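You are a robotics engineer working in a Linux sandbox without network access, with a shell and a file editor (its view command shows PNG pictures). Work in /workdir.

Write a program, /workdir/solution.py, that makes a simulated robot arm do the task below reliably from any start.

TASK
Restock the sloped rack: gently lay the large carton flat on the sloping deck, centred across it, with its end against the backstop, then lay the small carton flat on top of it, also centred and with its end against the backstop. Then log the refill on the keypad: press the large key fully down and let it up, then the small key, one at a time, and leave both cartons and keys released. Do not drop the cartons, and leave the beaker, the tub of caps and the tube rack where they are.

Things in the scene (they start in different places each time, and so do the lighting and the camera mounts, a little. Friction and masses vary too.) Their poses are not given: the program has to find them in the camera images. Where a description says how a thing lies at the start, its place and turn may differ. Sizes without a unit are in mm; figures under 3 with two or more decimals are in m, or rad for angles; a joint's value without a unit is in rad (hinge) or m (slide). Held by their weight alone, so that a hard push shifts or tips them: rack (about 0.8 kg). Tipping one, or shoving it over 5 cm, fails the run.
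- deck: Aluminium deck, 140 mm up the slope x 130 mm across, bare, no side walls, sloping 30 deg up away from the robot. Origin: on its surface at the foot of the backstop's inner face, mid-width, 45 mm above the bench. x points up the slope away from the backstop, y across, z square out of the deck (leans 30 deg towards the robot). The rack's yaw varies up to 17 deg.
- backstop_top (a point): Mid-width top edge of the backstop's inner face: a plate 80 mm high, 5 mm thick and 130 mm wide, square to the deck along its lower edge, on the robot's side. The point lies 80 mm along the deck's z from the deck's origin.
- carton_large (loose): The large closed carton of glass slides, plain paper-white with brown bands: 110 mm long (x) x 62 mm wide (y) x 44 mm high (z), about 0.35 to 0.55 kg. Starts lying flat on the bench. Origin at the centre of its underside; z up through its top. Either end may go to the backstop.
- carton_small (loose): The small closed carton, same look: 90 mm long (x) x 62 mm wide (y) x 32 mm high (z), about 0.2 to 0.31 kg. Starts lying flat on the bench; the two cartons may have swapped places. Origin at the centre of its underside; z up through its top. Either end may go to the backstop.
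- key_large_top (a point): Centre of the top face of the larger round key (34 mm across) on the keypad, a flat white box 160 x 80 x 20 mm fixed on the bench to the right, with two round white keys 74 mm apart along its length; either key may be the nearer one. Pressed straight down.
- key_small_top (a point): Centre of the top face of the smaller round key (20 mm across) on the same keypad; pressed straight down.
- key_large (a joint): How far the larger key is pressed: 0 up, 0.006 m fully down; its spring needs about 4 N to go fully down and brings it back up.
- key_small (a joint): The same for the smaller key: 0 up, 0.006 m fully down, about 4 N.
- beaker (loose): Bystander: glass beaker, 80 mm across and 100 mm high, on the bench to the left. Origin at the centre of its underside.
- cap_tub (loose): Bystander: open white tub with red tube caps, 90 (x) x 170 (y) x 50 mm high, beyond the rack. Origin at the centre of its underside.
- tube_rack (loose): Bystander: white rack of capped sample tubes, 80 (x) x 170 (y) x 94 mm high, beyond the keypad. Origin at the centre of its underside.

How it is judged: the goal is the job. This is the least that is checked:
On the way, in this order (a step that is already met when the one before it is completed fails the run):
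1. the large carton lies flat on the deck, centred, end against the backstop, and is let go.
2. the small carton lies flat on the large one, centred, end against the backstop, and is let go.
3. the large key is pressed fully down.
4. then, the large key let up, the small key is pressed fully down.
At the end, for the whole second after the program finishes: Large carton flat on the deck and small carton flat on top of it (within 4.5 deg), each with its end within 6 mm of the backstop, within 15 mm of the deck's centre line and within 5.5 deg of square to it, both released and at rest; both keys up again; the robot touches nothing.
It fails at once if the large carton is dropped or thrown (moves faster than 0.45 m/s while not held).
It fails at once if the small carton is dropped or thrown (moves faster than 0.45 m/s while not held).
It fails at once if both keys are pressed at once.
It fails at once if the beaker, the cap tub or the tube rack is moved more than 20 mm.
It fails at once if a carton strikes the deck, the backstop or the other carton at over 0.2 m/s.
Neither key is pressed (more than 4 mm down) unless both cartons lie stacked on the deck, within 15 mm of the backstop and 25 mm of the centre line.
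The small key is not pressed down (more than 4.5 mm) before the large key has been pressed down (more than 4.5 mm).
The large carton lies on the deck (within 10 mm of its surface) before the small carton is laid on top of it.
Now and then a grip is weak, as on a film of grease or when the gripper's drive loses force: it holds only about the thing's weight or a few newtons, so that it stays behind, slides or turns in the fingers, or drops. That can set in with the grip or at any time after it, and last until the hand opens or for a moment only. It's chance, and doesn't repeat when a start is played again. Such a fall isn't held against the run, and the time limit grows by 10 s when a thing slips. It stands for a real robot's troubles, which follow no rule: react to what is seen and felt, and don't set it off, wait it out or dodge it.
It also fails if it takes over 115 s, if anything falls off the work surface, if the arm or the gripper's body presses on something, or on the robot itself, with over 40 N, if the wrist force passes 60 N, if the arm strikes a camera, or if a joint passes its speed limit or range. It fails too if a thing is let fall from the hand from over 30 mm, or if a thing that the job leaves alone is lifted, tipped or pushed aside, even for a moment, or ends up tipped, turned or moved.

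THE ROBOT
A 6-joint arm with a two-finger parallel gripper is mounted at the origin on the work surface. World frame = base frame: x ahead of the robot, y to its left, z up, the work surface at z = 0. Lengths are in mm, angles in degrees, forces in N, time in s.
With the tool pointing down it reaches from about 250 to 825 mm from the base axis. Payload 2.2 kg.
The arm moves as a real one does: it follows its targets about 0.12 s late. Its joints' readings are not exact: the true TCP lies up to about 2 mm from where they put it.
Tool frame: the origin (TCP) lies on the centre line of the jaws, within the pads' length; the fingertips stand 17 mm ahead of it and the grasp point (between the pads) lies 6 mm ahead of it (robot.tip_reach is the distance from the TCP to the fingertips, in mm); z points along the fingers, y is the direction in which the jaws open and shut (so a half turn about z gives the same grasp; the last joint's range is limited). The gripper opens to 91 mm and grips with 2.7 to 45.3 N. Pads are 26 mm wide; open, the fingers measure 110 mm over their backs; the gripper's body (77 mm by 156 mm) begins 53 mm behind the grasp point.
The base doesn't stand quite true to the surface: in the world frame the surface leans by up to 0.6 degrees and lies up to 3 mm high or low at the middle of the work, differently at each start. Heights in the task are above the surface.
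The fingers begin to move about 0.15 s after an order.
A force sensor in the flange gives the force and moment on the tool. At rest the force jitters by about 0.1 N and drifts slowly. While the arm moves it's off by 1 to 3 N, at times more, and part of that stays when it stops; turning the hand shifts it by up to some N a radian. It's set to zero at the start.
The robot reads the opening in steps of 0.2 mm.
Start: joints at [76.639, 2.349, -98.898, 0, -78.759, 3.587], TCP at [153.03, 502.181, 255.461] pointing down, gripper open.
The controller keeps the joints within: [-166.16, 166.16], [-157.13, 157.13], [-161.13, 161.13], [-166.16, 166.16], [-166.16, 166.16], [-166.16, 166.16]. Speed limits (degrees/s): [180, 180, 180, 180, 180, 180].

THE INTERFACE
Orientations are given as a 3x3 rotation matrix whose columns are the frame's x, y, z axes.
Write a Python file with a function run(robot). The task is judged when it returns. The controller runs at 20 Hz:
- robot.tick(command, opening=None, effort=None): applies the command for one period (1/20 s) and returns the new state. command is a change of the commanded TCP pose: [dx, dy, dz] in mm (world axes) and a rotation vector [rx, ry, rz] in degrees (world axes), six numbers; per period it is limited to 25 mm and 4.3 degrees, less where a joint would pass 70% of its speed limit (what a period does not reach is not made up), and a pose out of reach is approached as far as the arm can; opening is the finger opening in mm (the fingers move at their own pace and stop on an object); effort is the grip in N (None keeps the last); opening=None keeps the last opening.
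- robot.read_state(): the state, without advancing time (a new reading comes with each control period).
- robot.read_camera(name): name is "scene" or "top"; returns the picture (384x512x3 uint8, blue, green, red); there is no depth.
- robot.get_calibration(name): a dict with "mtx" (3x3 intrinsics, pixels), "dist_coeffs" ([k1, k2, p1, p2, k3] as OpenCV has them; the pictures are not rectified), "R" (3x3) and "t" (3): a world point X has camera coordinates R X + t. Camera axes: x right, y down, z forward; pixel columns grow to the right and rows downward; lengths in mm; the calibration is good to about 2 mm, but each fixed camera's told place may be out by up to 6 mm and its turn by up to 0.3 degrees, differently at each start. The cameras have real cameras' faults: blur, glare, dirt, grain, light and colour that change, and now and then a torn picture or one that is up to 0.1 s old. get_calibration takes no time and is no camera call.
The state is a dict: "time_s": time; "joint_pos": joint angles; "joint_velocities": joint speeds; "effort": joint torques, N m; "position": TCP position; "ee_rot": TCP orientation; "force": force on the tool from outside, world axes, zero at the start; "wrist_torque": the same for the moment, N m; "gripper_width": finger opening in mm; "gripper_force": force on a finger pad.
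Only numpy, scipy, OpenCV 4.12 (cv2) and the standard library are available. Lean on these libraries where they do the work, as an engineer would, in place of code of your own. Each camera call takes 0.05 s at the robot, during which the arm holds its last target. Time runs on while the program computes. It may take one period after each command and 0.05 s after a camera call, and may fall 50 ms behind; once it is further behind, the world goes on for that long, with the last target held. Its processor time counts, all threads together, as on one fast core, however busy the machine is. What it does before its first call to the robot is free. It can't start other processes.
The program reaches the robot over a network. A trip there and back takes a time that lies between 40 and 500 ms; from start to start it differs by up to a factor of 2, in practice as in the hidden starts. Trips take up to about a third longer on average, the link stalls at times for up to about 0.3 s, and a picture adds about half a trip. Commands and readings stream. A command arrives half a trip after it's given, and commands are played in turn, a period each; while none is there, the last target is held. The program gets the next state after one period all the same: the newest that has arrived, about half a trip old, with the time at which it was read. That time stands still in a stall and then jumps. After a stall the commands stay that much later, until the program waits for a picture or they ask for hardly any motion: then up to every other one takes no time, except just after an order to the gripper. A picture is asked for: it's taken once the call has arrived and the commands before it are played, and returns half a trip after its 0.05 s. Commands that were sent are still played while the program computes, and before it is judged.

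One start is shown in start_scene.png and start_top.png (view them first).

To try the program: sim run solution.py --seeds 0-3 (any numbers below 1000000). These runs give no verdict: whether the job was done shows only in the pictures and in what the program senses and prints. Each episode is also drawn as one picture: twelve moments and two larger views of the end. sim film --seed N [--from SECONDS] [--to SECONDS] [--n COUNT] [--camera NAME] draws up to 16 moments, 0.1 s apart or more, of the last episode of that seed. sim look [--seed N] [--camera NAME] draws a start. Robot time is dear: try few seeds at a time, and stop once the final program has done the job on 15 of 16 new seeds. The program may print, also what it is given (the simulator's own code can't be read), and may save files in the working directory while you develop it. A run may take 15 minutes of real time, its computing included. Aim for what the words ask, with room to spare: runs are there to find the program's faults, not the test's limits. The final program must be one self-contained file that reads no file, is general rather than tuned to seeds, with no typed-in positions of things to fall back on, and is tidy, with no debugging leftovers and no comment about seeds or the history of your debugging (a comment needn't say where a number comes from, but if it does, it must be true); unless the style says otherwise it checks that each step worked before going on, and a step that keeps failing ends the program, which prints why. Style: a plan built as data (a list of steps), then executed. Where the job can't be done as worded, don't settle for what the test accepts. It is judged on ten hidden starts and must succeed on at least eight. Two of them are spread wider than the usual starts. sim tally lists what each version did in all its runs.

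```bash
cd /workdir; ls -la; sim --help; nproc; python3 -V
```

View /workdir/start_scene.png

View /workdir/start_top.png

```text
total 540
drwxr-xr-x  3 agent agent   4096 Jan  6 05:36 .
drwxr-xr-x 23 root  root    4096 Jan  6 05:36 ..
drwxr-xr-x  2 agent agent   4096 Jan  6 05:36 pics
-rw-r--r--  1 agent agent 331243 Jan  1  1970 start_scene.png
-rw-r--r--  1 agent agent 207261 Jan  1  1970 start_top.png
usage: sim [-h] {run,look,film,tally} ...

positional arguments:
  {run,look,film,tally}

options:
  -h, --help            show this help message and exit
4
Python 3.13.15
```

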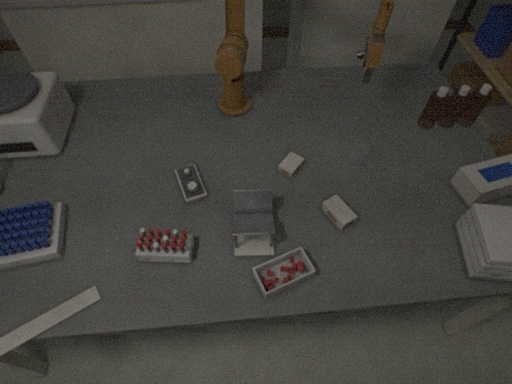

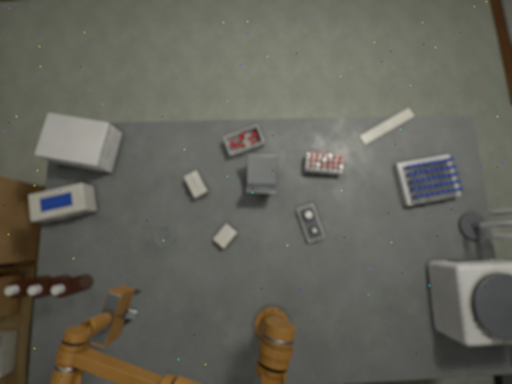

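```bash
cd /workdir; for c in run look film tally; do sim $c --help; done; ls pics; python3 -c "import cv2,scipy,numpy;print(cv2.__version__,scipy.__version__,numpy.__version__)"; pip list 2>/dev/null
python3 -c "
import cv2
a=cv2.imread('start_scene.png')[130:310,120:380];b=cv2.imread('start_top.png')[100:280,140:400]
import numpy as np
cv2.imwrite('z.png',cv2.resize(np.vstack([cv2.convertScaleAbs(a,alpha=1.6),b]),None,fx=4,fy=4,interpolation=cv2.INTER_CUBIC))"
```

View /workdir/z.png

```text
usage: sim run [-h] [--seeds SEEDS] [--film] program

positional arguments:
  program

options:
  -h, --help     show this help message and exit
  --seeds SEEDS
  --film
usage: sim look [-h] [--seed SEED] [--camera CAMERA]

options:
  -h, --help       show this help message and exit
  --seed SEED
  --camera CAMERA
usage: sim film [-h] [--seed SEED] [--from START] [--to STOP] [--n N]
                [--camera CAMERA]

options:
  -h, --help       show this help message and exit
  --seed SEED
  --from START
  --to STOP
  --n N
  --camera CAMERA
usage: sim tally [-h] [program]

positional arguments:
  program

options:
  -h, --help  show this help message and exit
4.12.0 1.16.1 2.3.5
```

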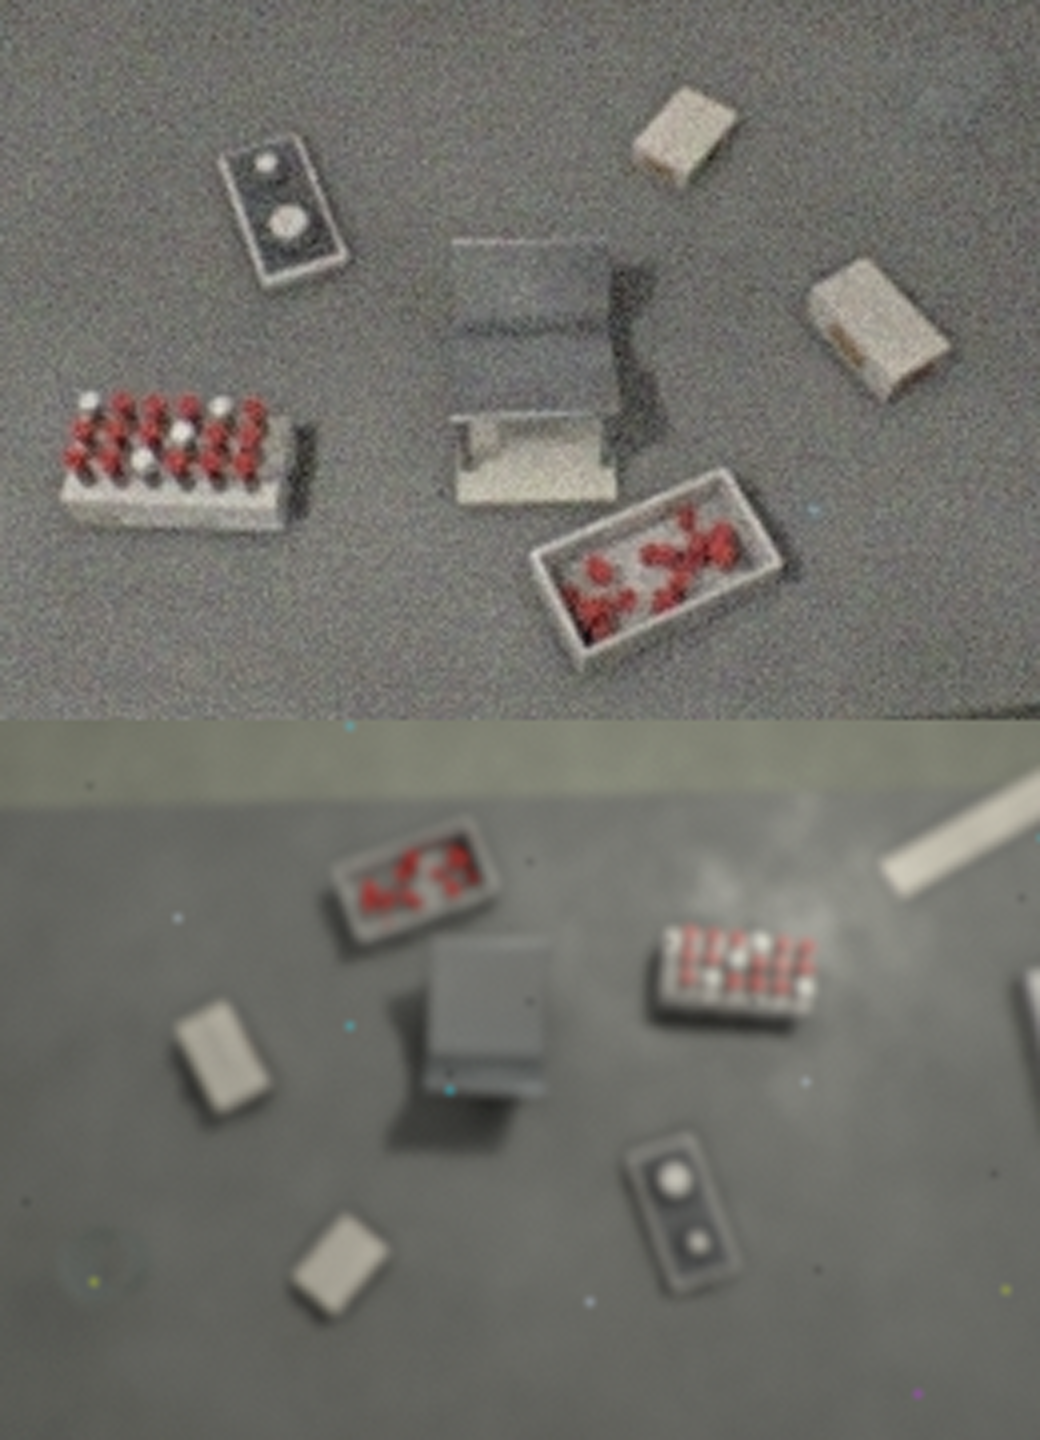

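```bash
cd /workdir; mkdir -p data; cat > cap.py <<'E'
import numpy as np, pickle, os, time
def run(robot):
    d={'cal':{n:robot.get_calibration(n) for n in('scene','top')},'im':{'scene':[],'top':[]}}
    s=robot.read_state(); d['s']=s
    ts=[]
    for i in range(6):
        for n in('scene','top'):
            d['im'][n].append(robot.read_camera(n)); ts.append(round(robot.read_state()['time_s'],2))
    print(ts, robot.tip_reach,[a for a in dir(robot) if a[0]!='_'])
    print(s); print(d['cal'])
    pickle.dump(d,open('data/c_%d.pkl'%int(abs(d['cal']['top']['t'][0])*1000),'wb'))
    print('id',int(abs(d['cal']['top']['t'][0])*1000))
E
time sim run cap.py --seeds 0-3; ls data pics; sim look --seed 5
```

```text
seed 0: ran (5.87 s)
  peaks (forces smoothed over 0.04 s; joint_speed as a share of its limit): {'wrist_N': 0.02, 'joint_speed': 0.0}
  printed:
    [0.27, 0.67, 1.02, 1.42, 1.78, 2.18, 2.57, 2.95, 3.32, 3.73, 4.1, 4.46] 17.0 ['MotionError', 'get_calibration', 'read_camera', 'read_state', 'tick', 'tip_reach']
    {'time_s': 0.0, 'joint_pos': array([ 7.66387767e+01,  2.38536437e+00, -9.89528814e+01,  7.61667204e-03,
           -7.87582577e+01,  3.58647908e+00]), 'joint_velocities': array([ 0.04011391, -0.03274237, -0.08364112, -0.02363667, -0.11776615,
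           -0.00371605]), 'effort': array([-8.90577380e-03, -1.38691124e+01,  1.27441859e+01, -4.58289766e-01,
           -2.60742062e-02,  1.39446733e-03]), 'position': array([152.91131921, 501.83746283, 254.63987948]), 'ee_rot': array([[ 2.91523161e-01,  9.56563631e-01, -5.16080307e-04],
           [ 9.56562279e-01, -2.91523616e-01, -1.60857978e-03],
           [-1.68915852e-03, -2.47246920e-05, -9.99998573e-01]]), 'force': array([0., 0., 0.]), 'wrist_torque': array([-2.87995252e-05, -4.05218520e-04,  2.45120897e-04]), 'gripper_force': 0.0, 'gripper_width': 91.368}
    {'scene': {'mtx': array([[343.84,   0.  , 256.3 ],
           [  0.  , 343.68, 191.82],
           [  0.  ,   0.  ,   1.  ]]), 'dist_coeffs': array([-0.028 ,  0.0185,  0.    ,  0.    ,  0.    ]), 'R': array([[ 0.12491846,  0.99211084,  0.01055743],
           [ 0.81169597, -0.09607134, -0.57612494],
           [-0.57056554,  0.08053806, -0.81729345]]), 't': array([-118.25084899, -393.87380575, 1570.89863072])}, 'top': {'mtx': array([[267.88571429,   0.        , 258.92857143],
           [  0.        , 267.88571429, 191.5       ],
           [  0.        ,   0.        ,   1.        ]]), 'dist_coeffs': array([-0.0212,  0.    ,  0.    ,  0.    ,  0.    ]), 'R': array([[-0.00732102, -0.99996642, -0.00368323],
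           [-0.98933358,  0.00777895, -0.14545981],
           [ 0.14548357,  0.00257903, -0.98935731]]), 't': array([  36.53141967,  576.8604938 , 1153.067017  ])}}
    id 36531
seed 1: ran (6.28 s)
  peaks (forces smoothed over 0.04 s; joint_speed as a share of its limit): {'wrist_N': 0.01, 'joint_speed': 0.0}
  printed:
    [0.28, 0.69, 1.12, 1.52, 1.94, 2.36, 2.77, 3.18, 3.61, 4.02, 4.45, 4.87] 17.0 ['MotionError', 'get_calibration', 'read_camera', 'read_state', 'tick', 'tip_reach']
    {'time_s': 0.0, 'joint_pos': array([ 7.66394099e+01,  2.38513859e+00, -9.89531845e+01,  7.69543702e-03,
           -7.87585006e+01,  3.58679251e+00]), 'joint_velocities': array([-0.0111441 ,  0.01275988, -0.09373386,  0.02134553,  0.07933371,
            0.08313525]), 'effort': array([-1.17399325e-01, -1.37325707e+01,  1.72816366e+01, -4.69570026e-01,
           -8.55163433e-03,  3.15876418e-03]), 'position': array([152.90464447, 501.8360541 , 254.63920253]), 'ee_rot': array([[ 2.91518076e-01,  9.56565179e-01, -5.18665903e-04],
           [ 9.56563819e-01, -2.91518536e-01, -1.61371131e-03],
           [-1.69482077e-03, -2.57110204e-05, -9.99998563e-01]]), 'force': array([0., 0., 0.]), 'wrist_torque': array([0.00469671, 0.00313096, 0.00176977]), 'gripper_force': 0.0, 'gripper_width': 91.368}
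    {'scene': {'mtx': array([[343.84,   0.  , 256.3 ],
           [  0.  , 343.68, 191.82],
           [  0.  ,   0.  ,   1.  ]]), 'dist_coeffs': array([-0.028 ,  0.0185,  0.    ,  0.    ,  0.    ]), 'R': array([[ 0.16609799,  0.9860968 ,  0.0049562 ],
           [ 0.79121877, -0.1302697 , -0.597497  ],
           [-0.58854423,  0.10316449, -0.80185583]]), 't': array([-150.13002978, -385.87428223, 1548.79985929])}, 'top': {'mtx': array([[267.88571429,   0.        , 258.92857143],
           [  0.        , 267.88571429, 191.5       ],
           [  0.        ,   0.        ,   1.        ]]), 'dist_coeffs': array([-0.0212,  0.    ,  0.    ,  0.    ,  0.    ]), 'R': array([[-1.99854486e-02, -9.99795392e-01, -3.12351476e-03],
           [-9.89047696e-01,  2.02273698e-02, -1.46203655e-01],
           [ 1.46236921e-01,  1.67359463e-04, -9.89249582e-01]]), 't': array([  58.92923923,  572.47813835, 1173.27888208])}}
    id 58929
seed 2: ran (6.72 s)
  peaks (forces smoothed over 0.04 s; joint_speed as a share of its limit): {'wrist_N': 0.04, 'joint_speed': 0.0}
  printed:
    [0.31, 0.73, 1.21, 1.66, 2.12, 2.58, 3.02, 3.46, 3.94, 4.4, 4.86, 5.29] 17.0 ['MotionError', 'get_calibration', 'read_camera', 'read_state', 'tick', 'tip_reach']
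    {'time_s': 0.0, 'joint_pos': array([ 7.66389368e+01,  2.38525673e+00, -9.89529151e+01,  7.56095984e-03,
           -7.87582915e+01,  3.58687107e+00]), 'joint_velocities': array([-0.02139654, -0.03786767,  0.01903608,  0.02020728,  0.10161006,
           -0.07338838]), 'effort': array([ 1.44069392e-02, -1.99004311e+01,  1.72229488e+01, -4.55640213e-01,
           -2.88190585e-02, -2.56776477e-03]), 'position': array([152.91008813, 501.83744153, 254.64060658]), 'ee_rot': array([[ 2.91526850e-01,  9.56562507e-01, -5.14986315e-04],
           [ 9.56561156e-01, -2.91527304e-01, -1.60812115e-03],
           [-1.68840097e-03, -2.38054105e-05, -9.99998574e-01]]), 'force': array([0., 0., 0.]), 'wrist_torque': array([-7.20998743e-05,  6.82329797e-04,  5.14540432e-04]), 'gripper_force': 0.0, 'gripper_width': 91.368}
    {'scene': {'mtx': array([[343.84,   0.  , 256.3 ],
           [  0.  , 343.68, 191.82],
           [  0.  ,   0.  ,   1.  ]]), 'dist_coeffs': array([-0.028 ,  0.0185,  0.    ,  0.    ,  0.    ]), 'R': array([[ 0.11938153,  0.9928377 , -0.00462188],
           [ 0.80962412, -0.10004382, -0.57835976],
           [-0.57467977,  0.06530349, -0.81576873]]), 't': array([-102.26201309, -412.06423633, 1569.98360674])}, 'top': {'mtx': array([[267.88571429,   0.        , 258.92857143],
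           [  0.        , 267.88571429, 191.5       ],
           [  0.        ,   0.        ,   1.        ]]), 'dist_coeffs': array([-0.0212,  0.    ,  0.    ,  0.    ,  0.    ]), 'R': array([[ 0.01442822, -0.99969225,  0.02018023],
           [-0.98832947, -0.01731932, -0.15134363],
           [ 0.15164656, -0.01776109, -0.9882752 ]]), 't': array([  23.86183737,  579.92446968, 1174.26656176])}}
    id 23861
seed 3: ran (6.47 s)
  peaks (forces smoothed over 0.04 s; joint_speed as a share of its limit): {'wrist_N': 0.02, 'joint_speed': 0.0}
  printed:
    [0.3, 0.73, 1.16, 1.57, 2.01, 2.43, 2.88, 3.3, 3.73, 4.17, 4.6, 5.03] 17.0 ['MotionError', 'get_calibration', 'read_camera', 'read_state', 'tick', 'tip_reach']
    {'time_s': 0.0, 'joint_pos': array([ 7.66382764e+01,  2.38544484e+00, -9.89530814e+01,  7.27812535e-03,
           -7.87580581e+01,  3.58670920e+00]), 'joint_velocities': array([-0.04389191,  0.05129871,  0.01114161,  0.07231665, -0.0057692 ,
           -0.04357101]), 'effort': array([ 1.32100550e-01, -1.38775262e+01,  1.27439569e+01, -4.36639879e-01,
           -2.36657531e-02, -4.11086991e-04]), 'position': array([152.91723077, 501.83545691, 254.63762423]), 'ee_rot': array([[ 2.91534253e-01,  9.56560254e-01, -5.10782379e-04],
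           [ 9.56558897e-01, -2.91534699e-01, -1.61128967e-03],
           [-1.69020645e-03, -1.88472982e-05, -9.99998571e-01]]), 'force': array([0., 0., 0.]), 'wrist_torque': array([-0.00369746,  0.00057912,  0.00281867]), 'gripper_force': 0.0, 'gripper_width': 91.368}
    {'scene': {'mtx': array([[343.84,   0.  , 256.3 ],
           [  0.  , 343.68, 191.82],
           [  0.  ,   0.  ,   1.  ]]), 'dist_coeffs': array([-0.028 ,  0.0185,  0.    ,  0.    ,  0.    ]), 'R': array([[ 1.29990520e-01,  9.91514902e-01, -8.14851434e-04],
           [ 8.13887480e-01, -1.07172348e-01, -5.71052763e-01],
           [-5.66294654e-01,  7.35682482e-02, -8.20912954e-01]]), 't': array([-107.18515086, -415.8458986 , 1565.19717961])}, 'top': {'mtx': array([[267.88571429,   0.        , 258.92857143],
           [  0.        , 267.88571429, 191.5       ],
           [  0.        ,   0.        ,   1.        ]]), 'dist_coeffs': array([-0.0212,  0.    ,  0.    ,  0.    ,  0.    ]), 'R': array([[ 0.02335334, -0.99967711, -0.01001491],
           [-0.99128913, -0.02185626, -0.12987747],
           [ 0.12961664,  0.01296074, -0.99147947]]), 't': array([  46.20054243,  556.82941915, 1182.8532882 ])}}
    id 46200
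4 run
data:
c_23861.pkl
c_36531.pkl
c_46200.pkl
c_58929.pkl

pics:
picture: /workdir/pics/look_1.png

real	0m8.297s
user	0m0.019s
sys	0m0.026s
```

```bash
cd /workdir; mv data/c_36531.pkl data/s0.pkl; mv data/c_58929.pkl data/s1.pkl; mv data/c_23861.pkl data/s2.pkl; mv data/c_46200.pkl data/s3.pkl
cat > v.py <<'E'
import pickle,cv2,numpy as np,sys
rows=[]
for s in sys.argv[1:]:
    d=pickle.load(open(f'data/s{s}.pkl','rb'))
    r=[]
    for n,(y,x) in(('scene',(120,120)),('top',(100,130))):
        a=np.mean(d['im'][n],0)[y:y+190,x:x+280]; a=a*110/np.median(a)
        r.append(np.clip(a,0,255).astype(np.uint8))
    rows.append(np.hstack(r))
cv2.imwrite('z.png',cv2.resize(np.vstack(rows),None,fx=2.7,fy=2.7,interpolation=cv2.INTER_CUBIC))
E
python3 v.py 0 1 2 3
```

View /workdir/z.png

View /workdir/pics/look_1.png

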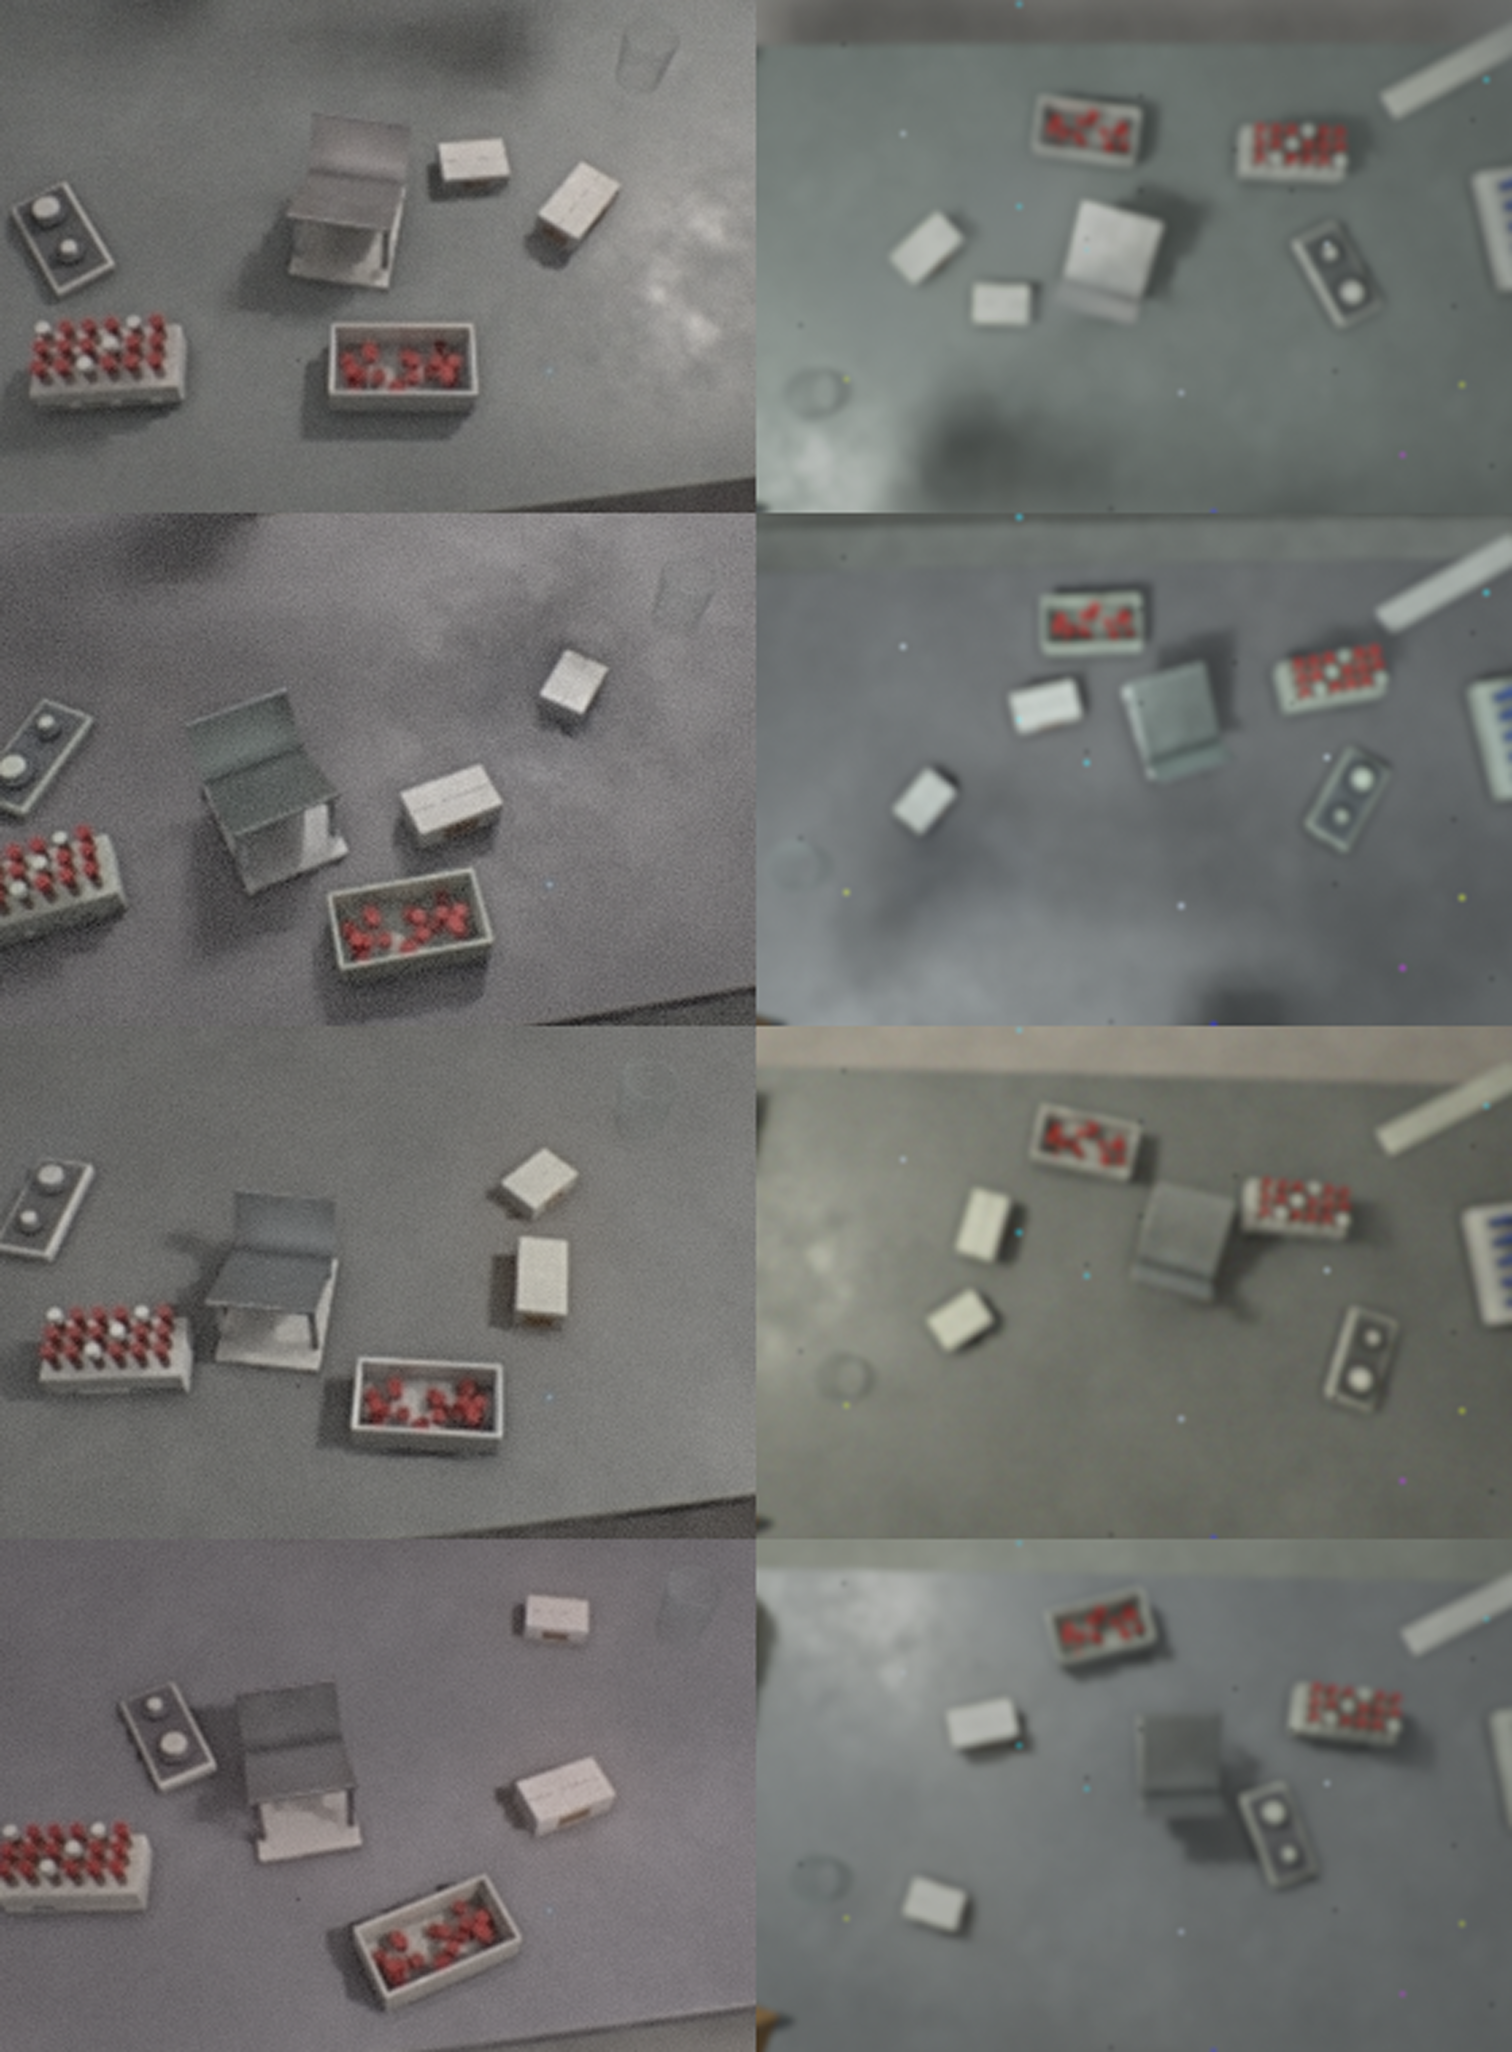

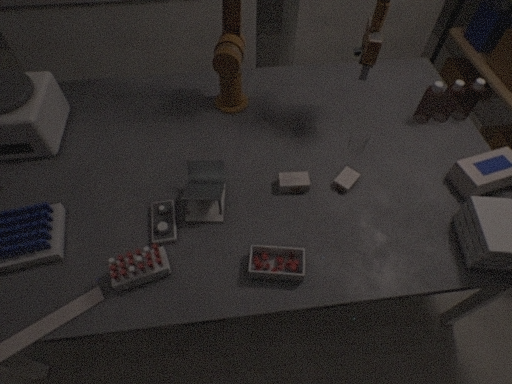

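```bash
cd /workdir; cat > cap.py <<'E'
import numpy as np, pickle
def run(robot):
    d={'cal':{n:robot.get_calibration(n) for n in('scene','top')},'im':{'scene':[],'top':[]}}
    for n in('scene','top','scene','top','scene','top','scene','scene'):
        d['im'][n].append(robot.read_camera(n))
    k=int(abs(d['cal']['top']['t'][0])*1000)
    pickle.dump(d,open('data/c_%d.pkl'%k,'wb'))
    print('id',k,robot.read_state()['time_s'])
E
sim run cap.py --seeds 4-19 > o.txt; python3 - <<'E'
import re,os
t=open('o.txt').read()
for s,k,tt in re.findall(r'seed (\d+):.*?id (\d+) ([\d.]+)',t,re.S): os.rename(f'data/c_{k}.pkl',f'data/s{s}.pkl'); print(s,tt,end='; ')
E
sed -i 's/(120,120)/(120,105)/; s/fx=2.7,fy=2.7/fx=1.7,fy=1.7/; s/np.vstack(rows)/np.hstack([np.vstack(rows[::2]),np.vstack(rows[1::2])])/' v.py; python3 v.py 4 5 6 7 8 9 10 11; cp z.png z1.png; python3 v.py 12 13 14 15 16 17 18 19
```

View /workdir/z1.png

View /workdir/z.png

```text
4 3.1167; 5 4.5917; 6 4.475; 7 3.15; 8 3.125; 9 3.3167; 10 3.0417; 11 2.6833; 12 2.7; 13 3.9583; 14 3.9167; 15 4.7333; 16 2.95; 17 2.9; 18 4.2417; 19 3.1667;
```

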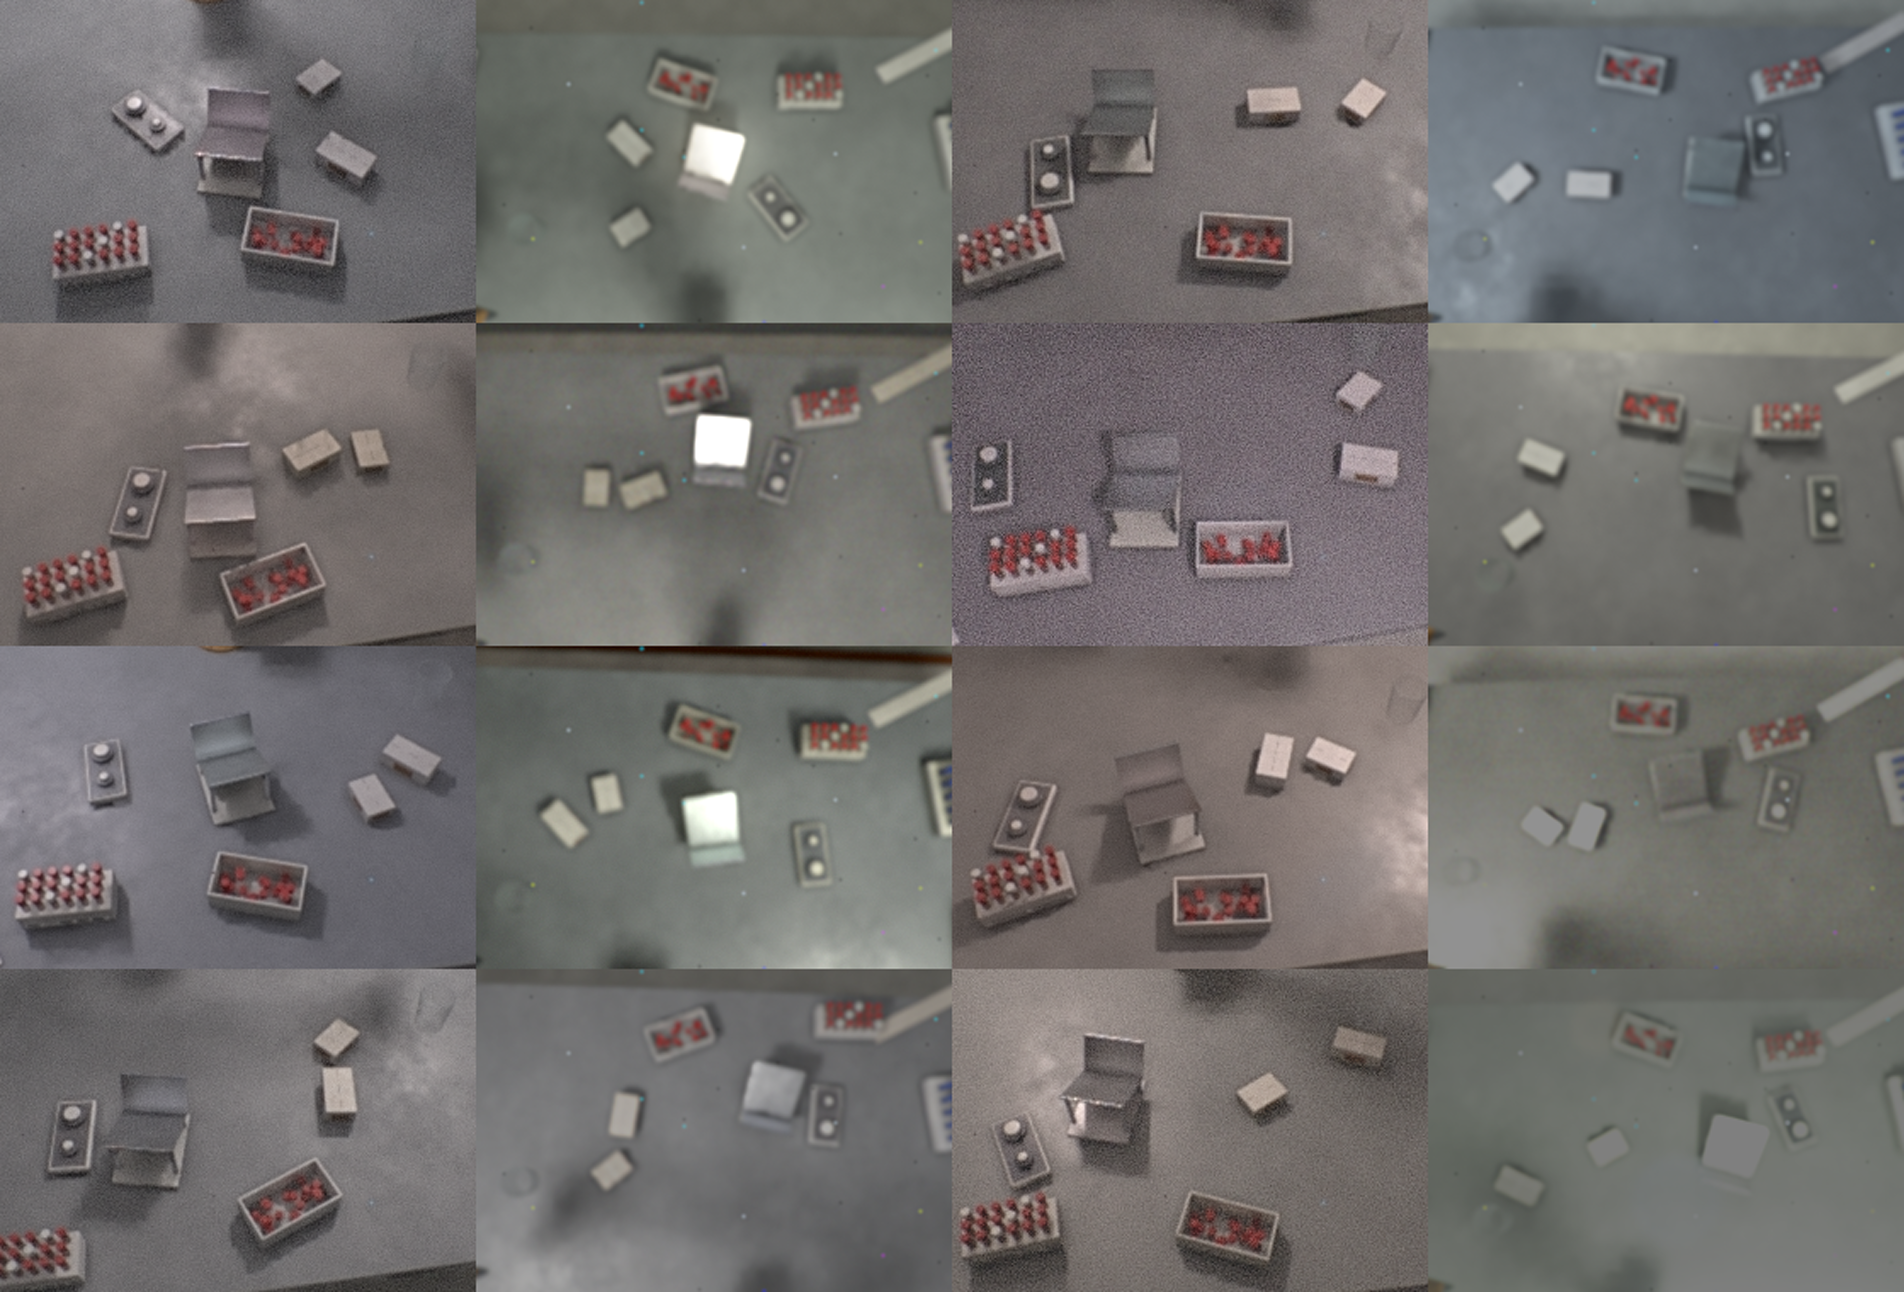

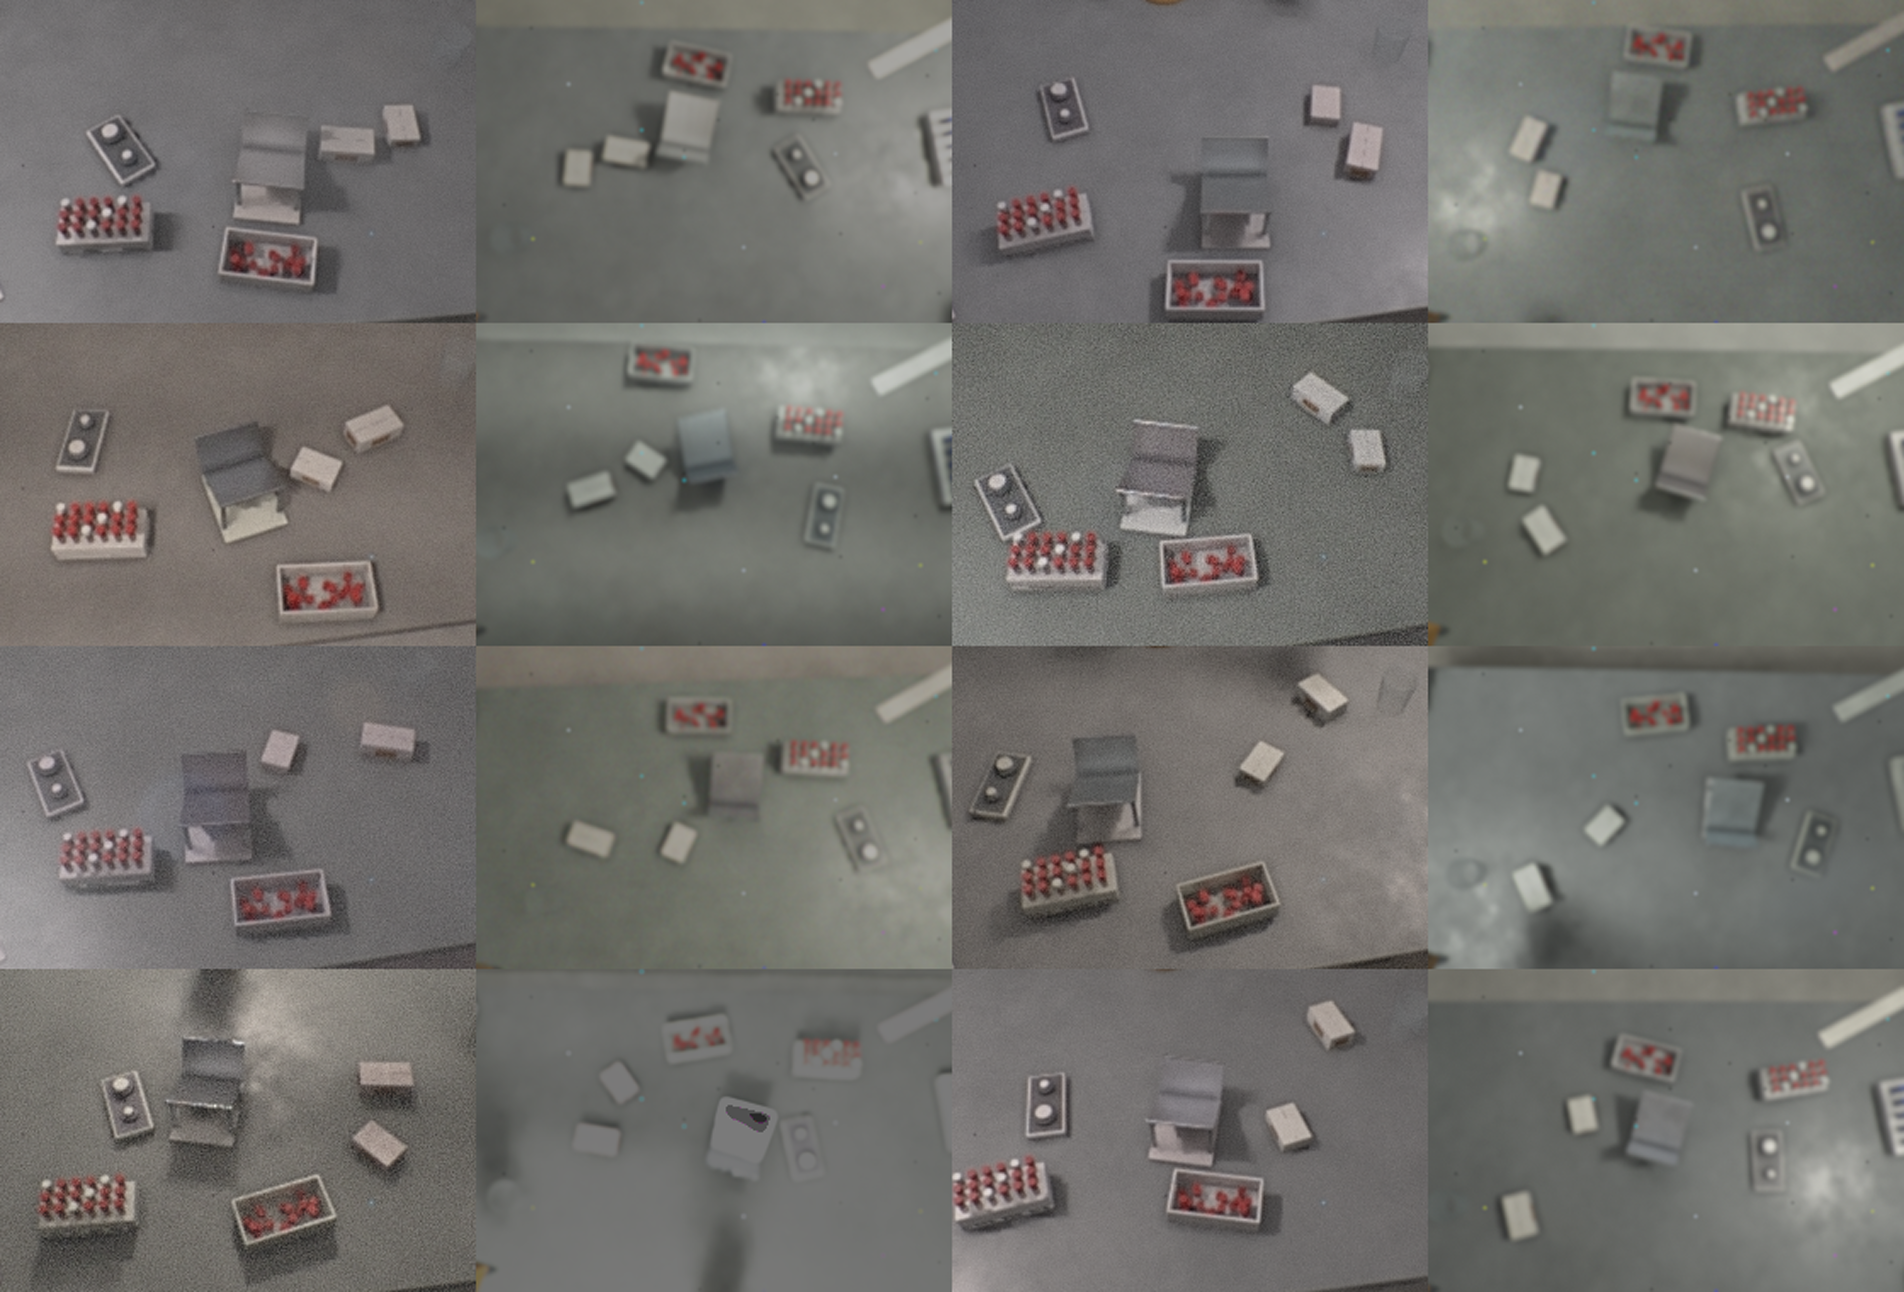

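```bash
cd /workdir; python3 - <<'E'
import pickle,cv2,numpy as np
def g(s,n,cx,cy,r=40):
    d=pickle.load(open(f'data/s{s}.pkl','rb'));a=np.mean(d['im'][n],0);a=a[cy-r:cy+r,cx-r:cx+r];a=np.clip(a*110/np.median(a),0,255).astype(np.uint8)
    return cv2.resize(a,(480,480),interpolation=cv2.INTER_CUBIC)
cv2.imwrite('z.png',np.vstack([np.hstack([g(0,'scene',248,195),g(2,'scene',220,213),g(3,'scene',230,205)]),
np.hstack([g(0,'scene',143,208,26),g(3,'scene',182,192,26),g(3,'scene',329,214,26)]),
np.hstack([g(0,'scene',315,190),g(3,'scene',375,50),g(3,'top',120,315)])]))
for s in range(20):
    d=pickle.load(open(f'data/s{s}.pkl','rb'))
    print(s,[(np.round(-d['cal'][n]['R'].T@d['cal'][n]['t']),[int(np.median(i[120:280,130:380])) for i in d['im'][n]], round(float(np.std(d['im'][n][0][120:280,130:380].astype(float)-d['im'][n][1][120:280,130:380]))/1.41,1)) for n in('scene','top')])
E
```

View /workdir/z.png

```text
0 [(array([1231.,  -47., 1058.]), [73, 73, 70, 70, 73, 74], 5.8), (array([ 403.,   29., 1225.]), [140, 140, 140, 140, 148, 140], 0.6)]
1 [(array([1242.,  -62., 1012.]), [50, 51, 51, 51, 51, 51], 5.0), (array([ 396.,   47., 1245.]), [78, 85, 104, 116, 128, 104], 1.0)]
2 [(array([1248.,  -42., 1042.]), [61, 60, 61, 60, 60, 61], 4.4), (array([ 395.,   55., 1248.]), [94, 119, 94, 94, 92, 88], 4.5)]
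3 [(array([1239.,  -53., 1047.]), [69, 69, 69, 69, 70, 69], 3.8), (array([ 398.,   43., 1246.]), [140, 140, 175, 130, 134, 140], 0.9)]
4 [(array([1253.,  -24., 1042.]), [51, 50, 51, 51, 51], 5.6), (array([ 394.,   36., 1251.]), [98, 104, 117], 3.5)]
5 [(array([1237.,  -62., 1040.]), [54, 54, 54, 54, 54], 4.9), (array([ 396.,   48., 1234.]), [117, 143, 143], 2.4)]
6 [(array([1240.,  -49., 1046.]), [73, 73, 73, 73, 73], 3.9), (array([ 431.,   30., 1240.]), [107, 105, 107], 4.4)]
7 [(array([1220.,  -67., 1021.]), [33, 33, 32, 33, 33], 7.1), (array([ 377.,   27., 1228.]), [127, 141, 127], 1.4)]
8 [(array([1267.,  -41., 1014.]), [87, 86, 86, 86, 86], 3.6), (array([ 422.,   56., 1239.]), [53, 42, 57], 5.0)]
9 [(array([1245.,  -30., 1024.]), [71, 71, 71, 71, 71], 3.9), (array([ 404.,   50., 1248.]), [193, 193, 193], 4.0)]
10 [(array([1241.,  -40., 1037.]), [55, 55, 55, 55, 56], 4.6), (array([ 431.,   32., 1256.]), [153, 153, 153], 0.9)]
11 [(array([1221.,  -21., 1041.]), [44, 44, 45, 44, 44], 5.5), (array([ 388.,   42., 1250.]), [211, 243, 214], 19.4)]
12 [(array([1230.,  -30., 1058.]), [74, 74, 74, 74, 73], 3.8), (array([ 397.,   59., 1237.]), [173, 155, 145], 1.9)]
13 [(array([1261.,  -43., 1041.]), [74, 74, 74, 74, 74], 3.8), (array([ 427.,   40., 1251.]), [93, 116, 112], 3.1)]
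14 [(array([1245.,  -48., 1039.]), [64, 63, 61, 59, 59], 5.3), (array([ 411.,   51., 1240.]), [124, 149, 123], 7.0)]
15 [(array([1231.,  -74., 1026.]), [37, 38, 37, 37, 37], 6.2), (array([ 391.,   41., 1246.]), [120, 125, 108], 0.9)]
16 [(array([1256.,  -40., 1031.]), [47, 47, 47, 47, 47], 4.9), (array([ 398.,   29., 1248.]), [132, 132, 180], 2.3)]
17 [(array([1241.,  -65., 1043.]), [58, 59, 58, 58, 58], 4.5), (array([ 421.,   48., 1234.]), [134, 143, 136], 1.2)]
18 [(array([1234.,  -39., 1029.]), [43, 41, 42, 42, 42], 6.4), (array([ 396.,   27., 1247.]), [232, 246, 205], 14.0)]
19 [(array([1253.,  -52., 1035.]), [72, 72, 72, 72, 72], 3.8), (array([ 412.,   32., 1241.]), [100, 95, 96], 0.8)]
```

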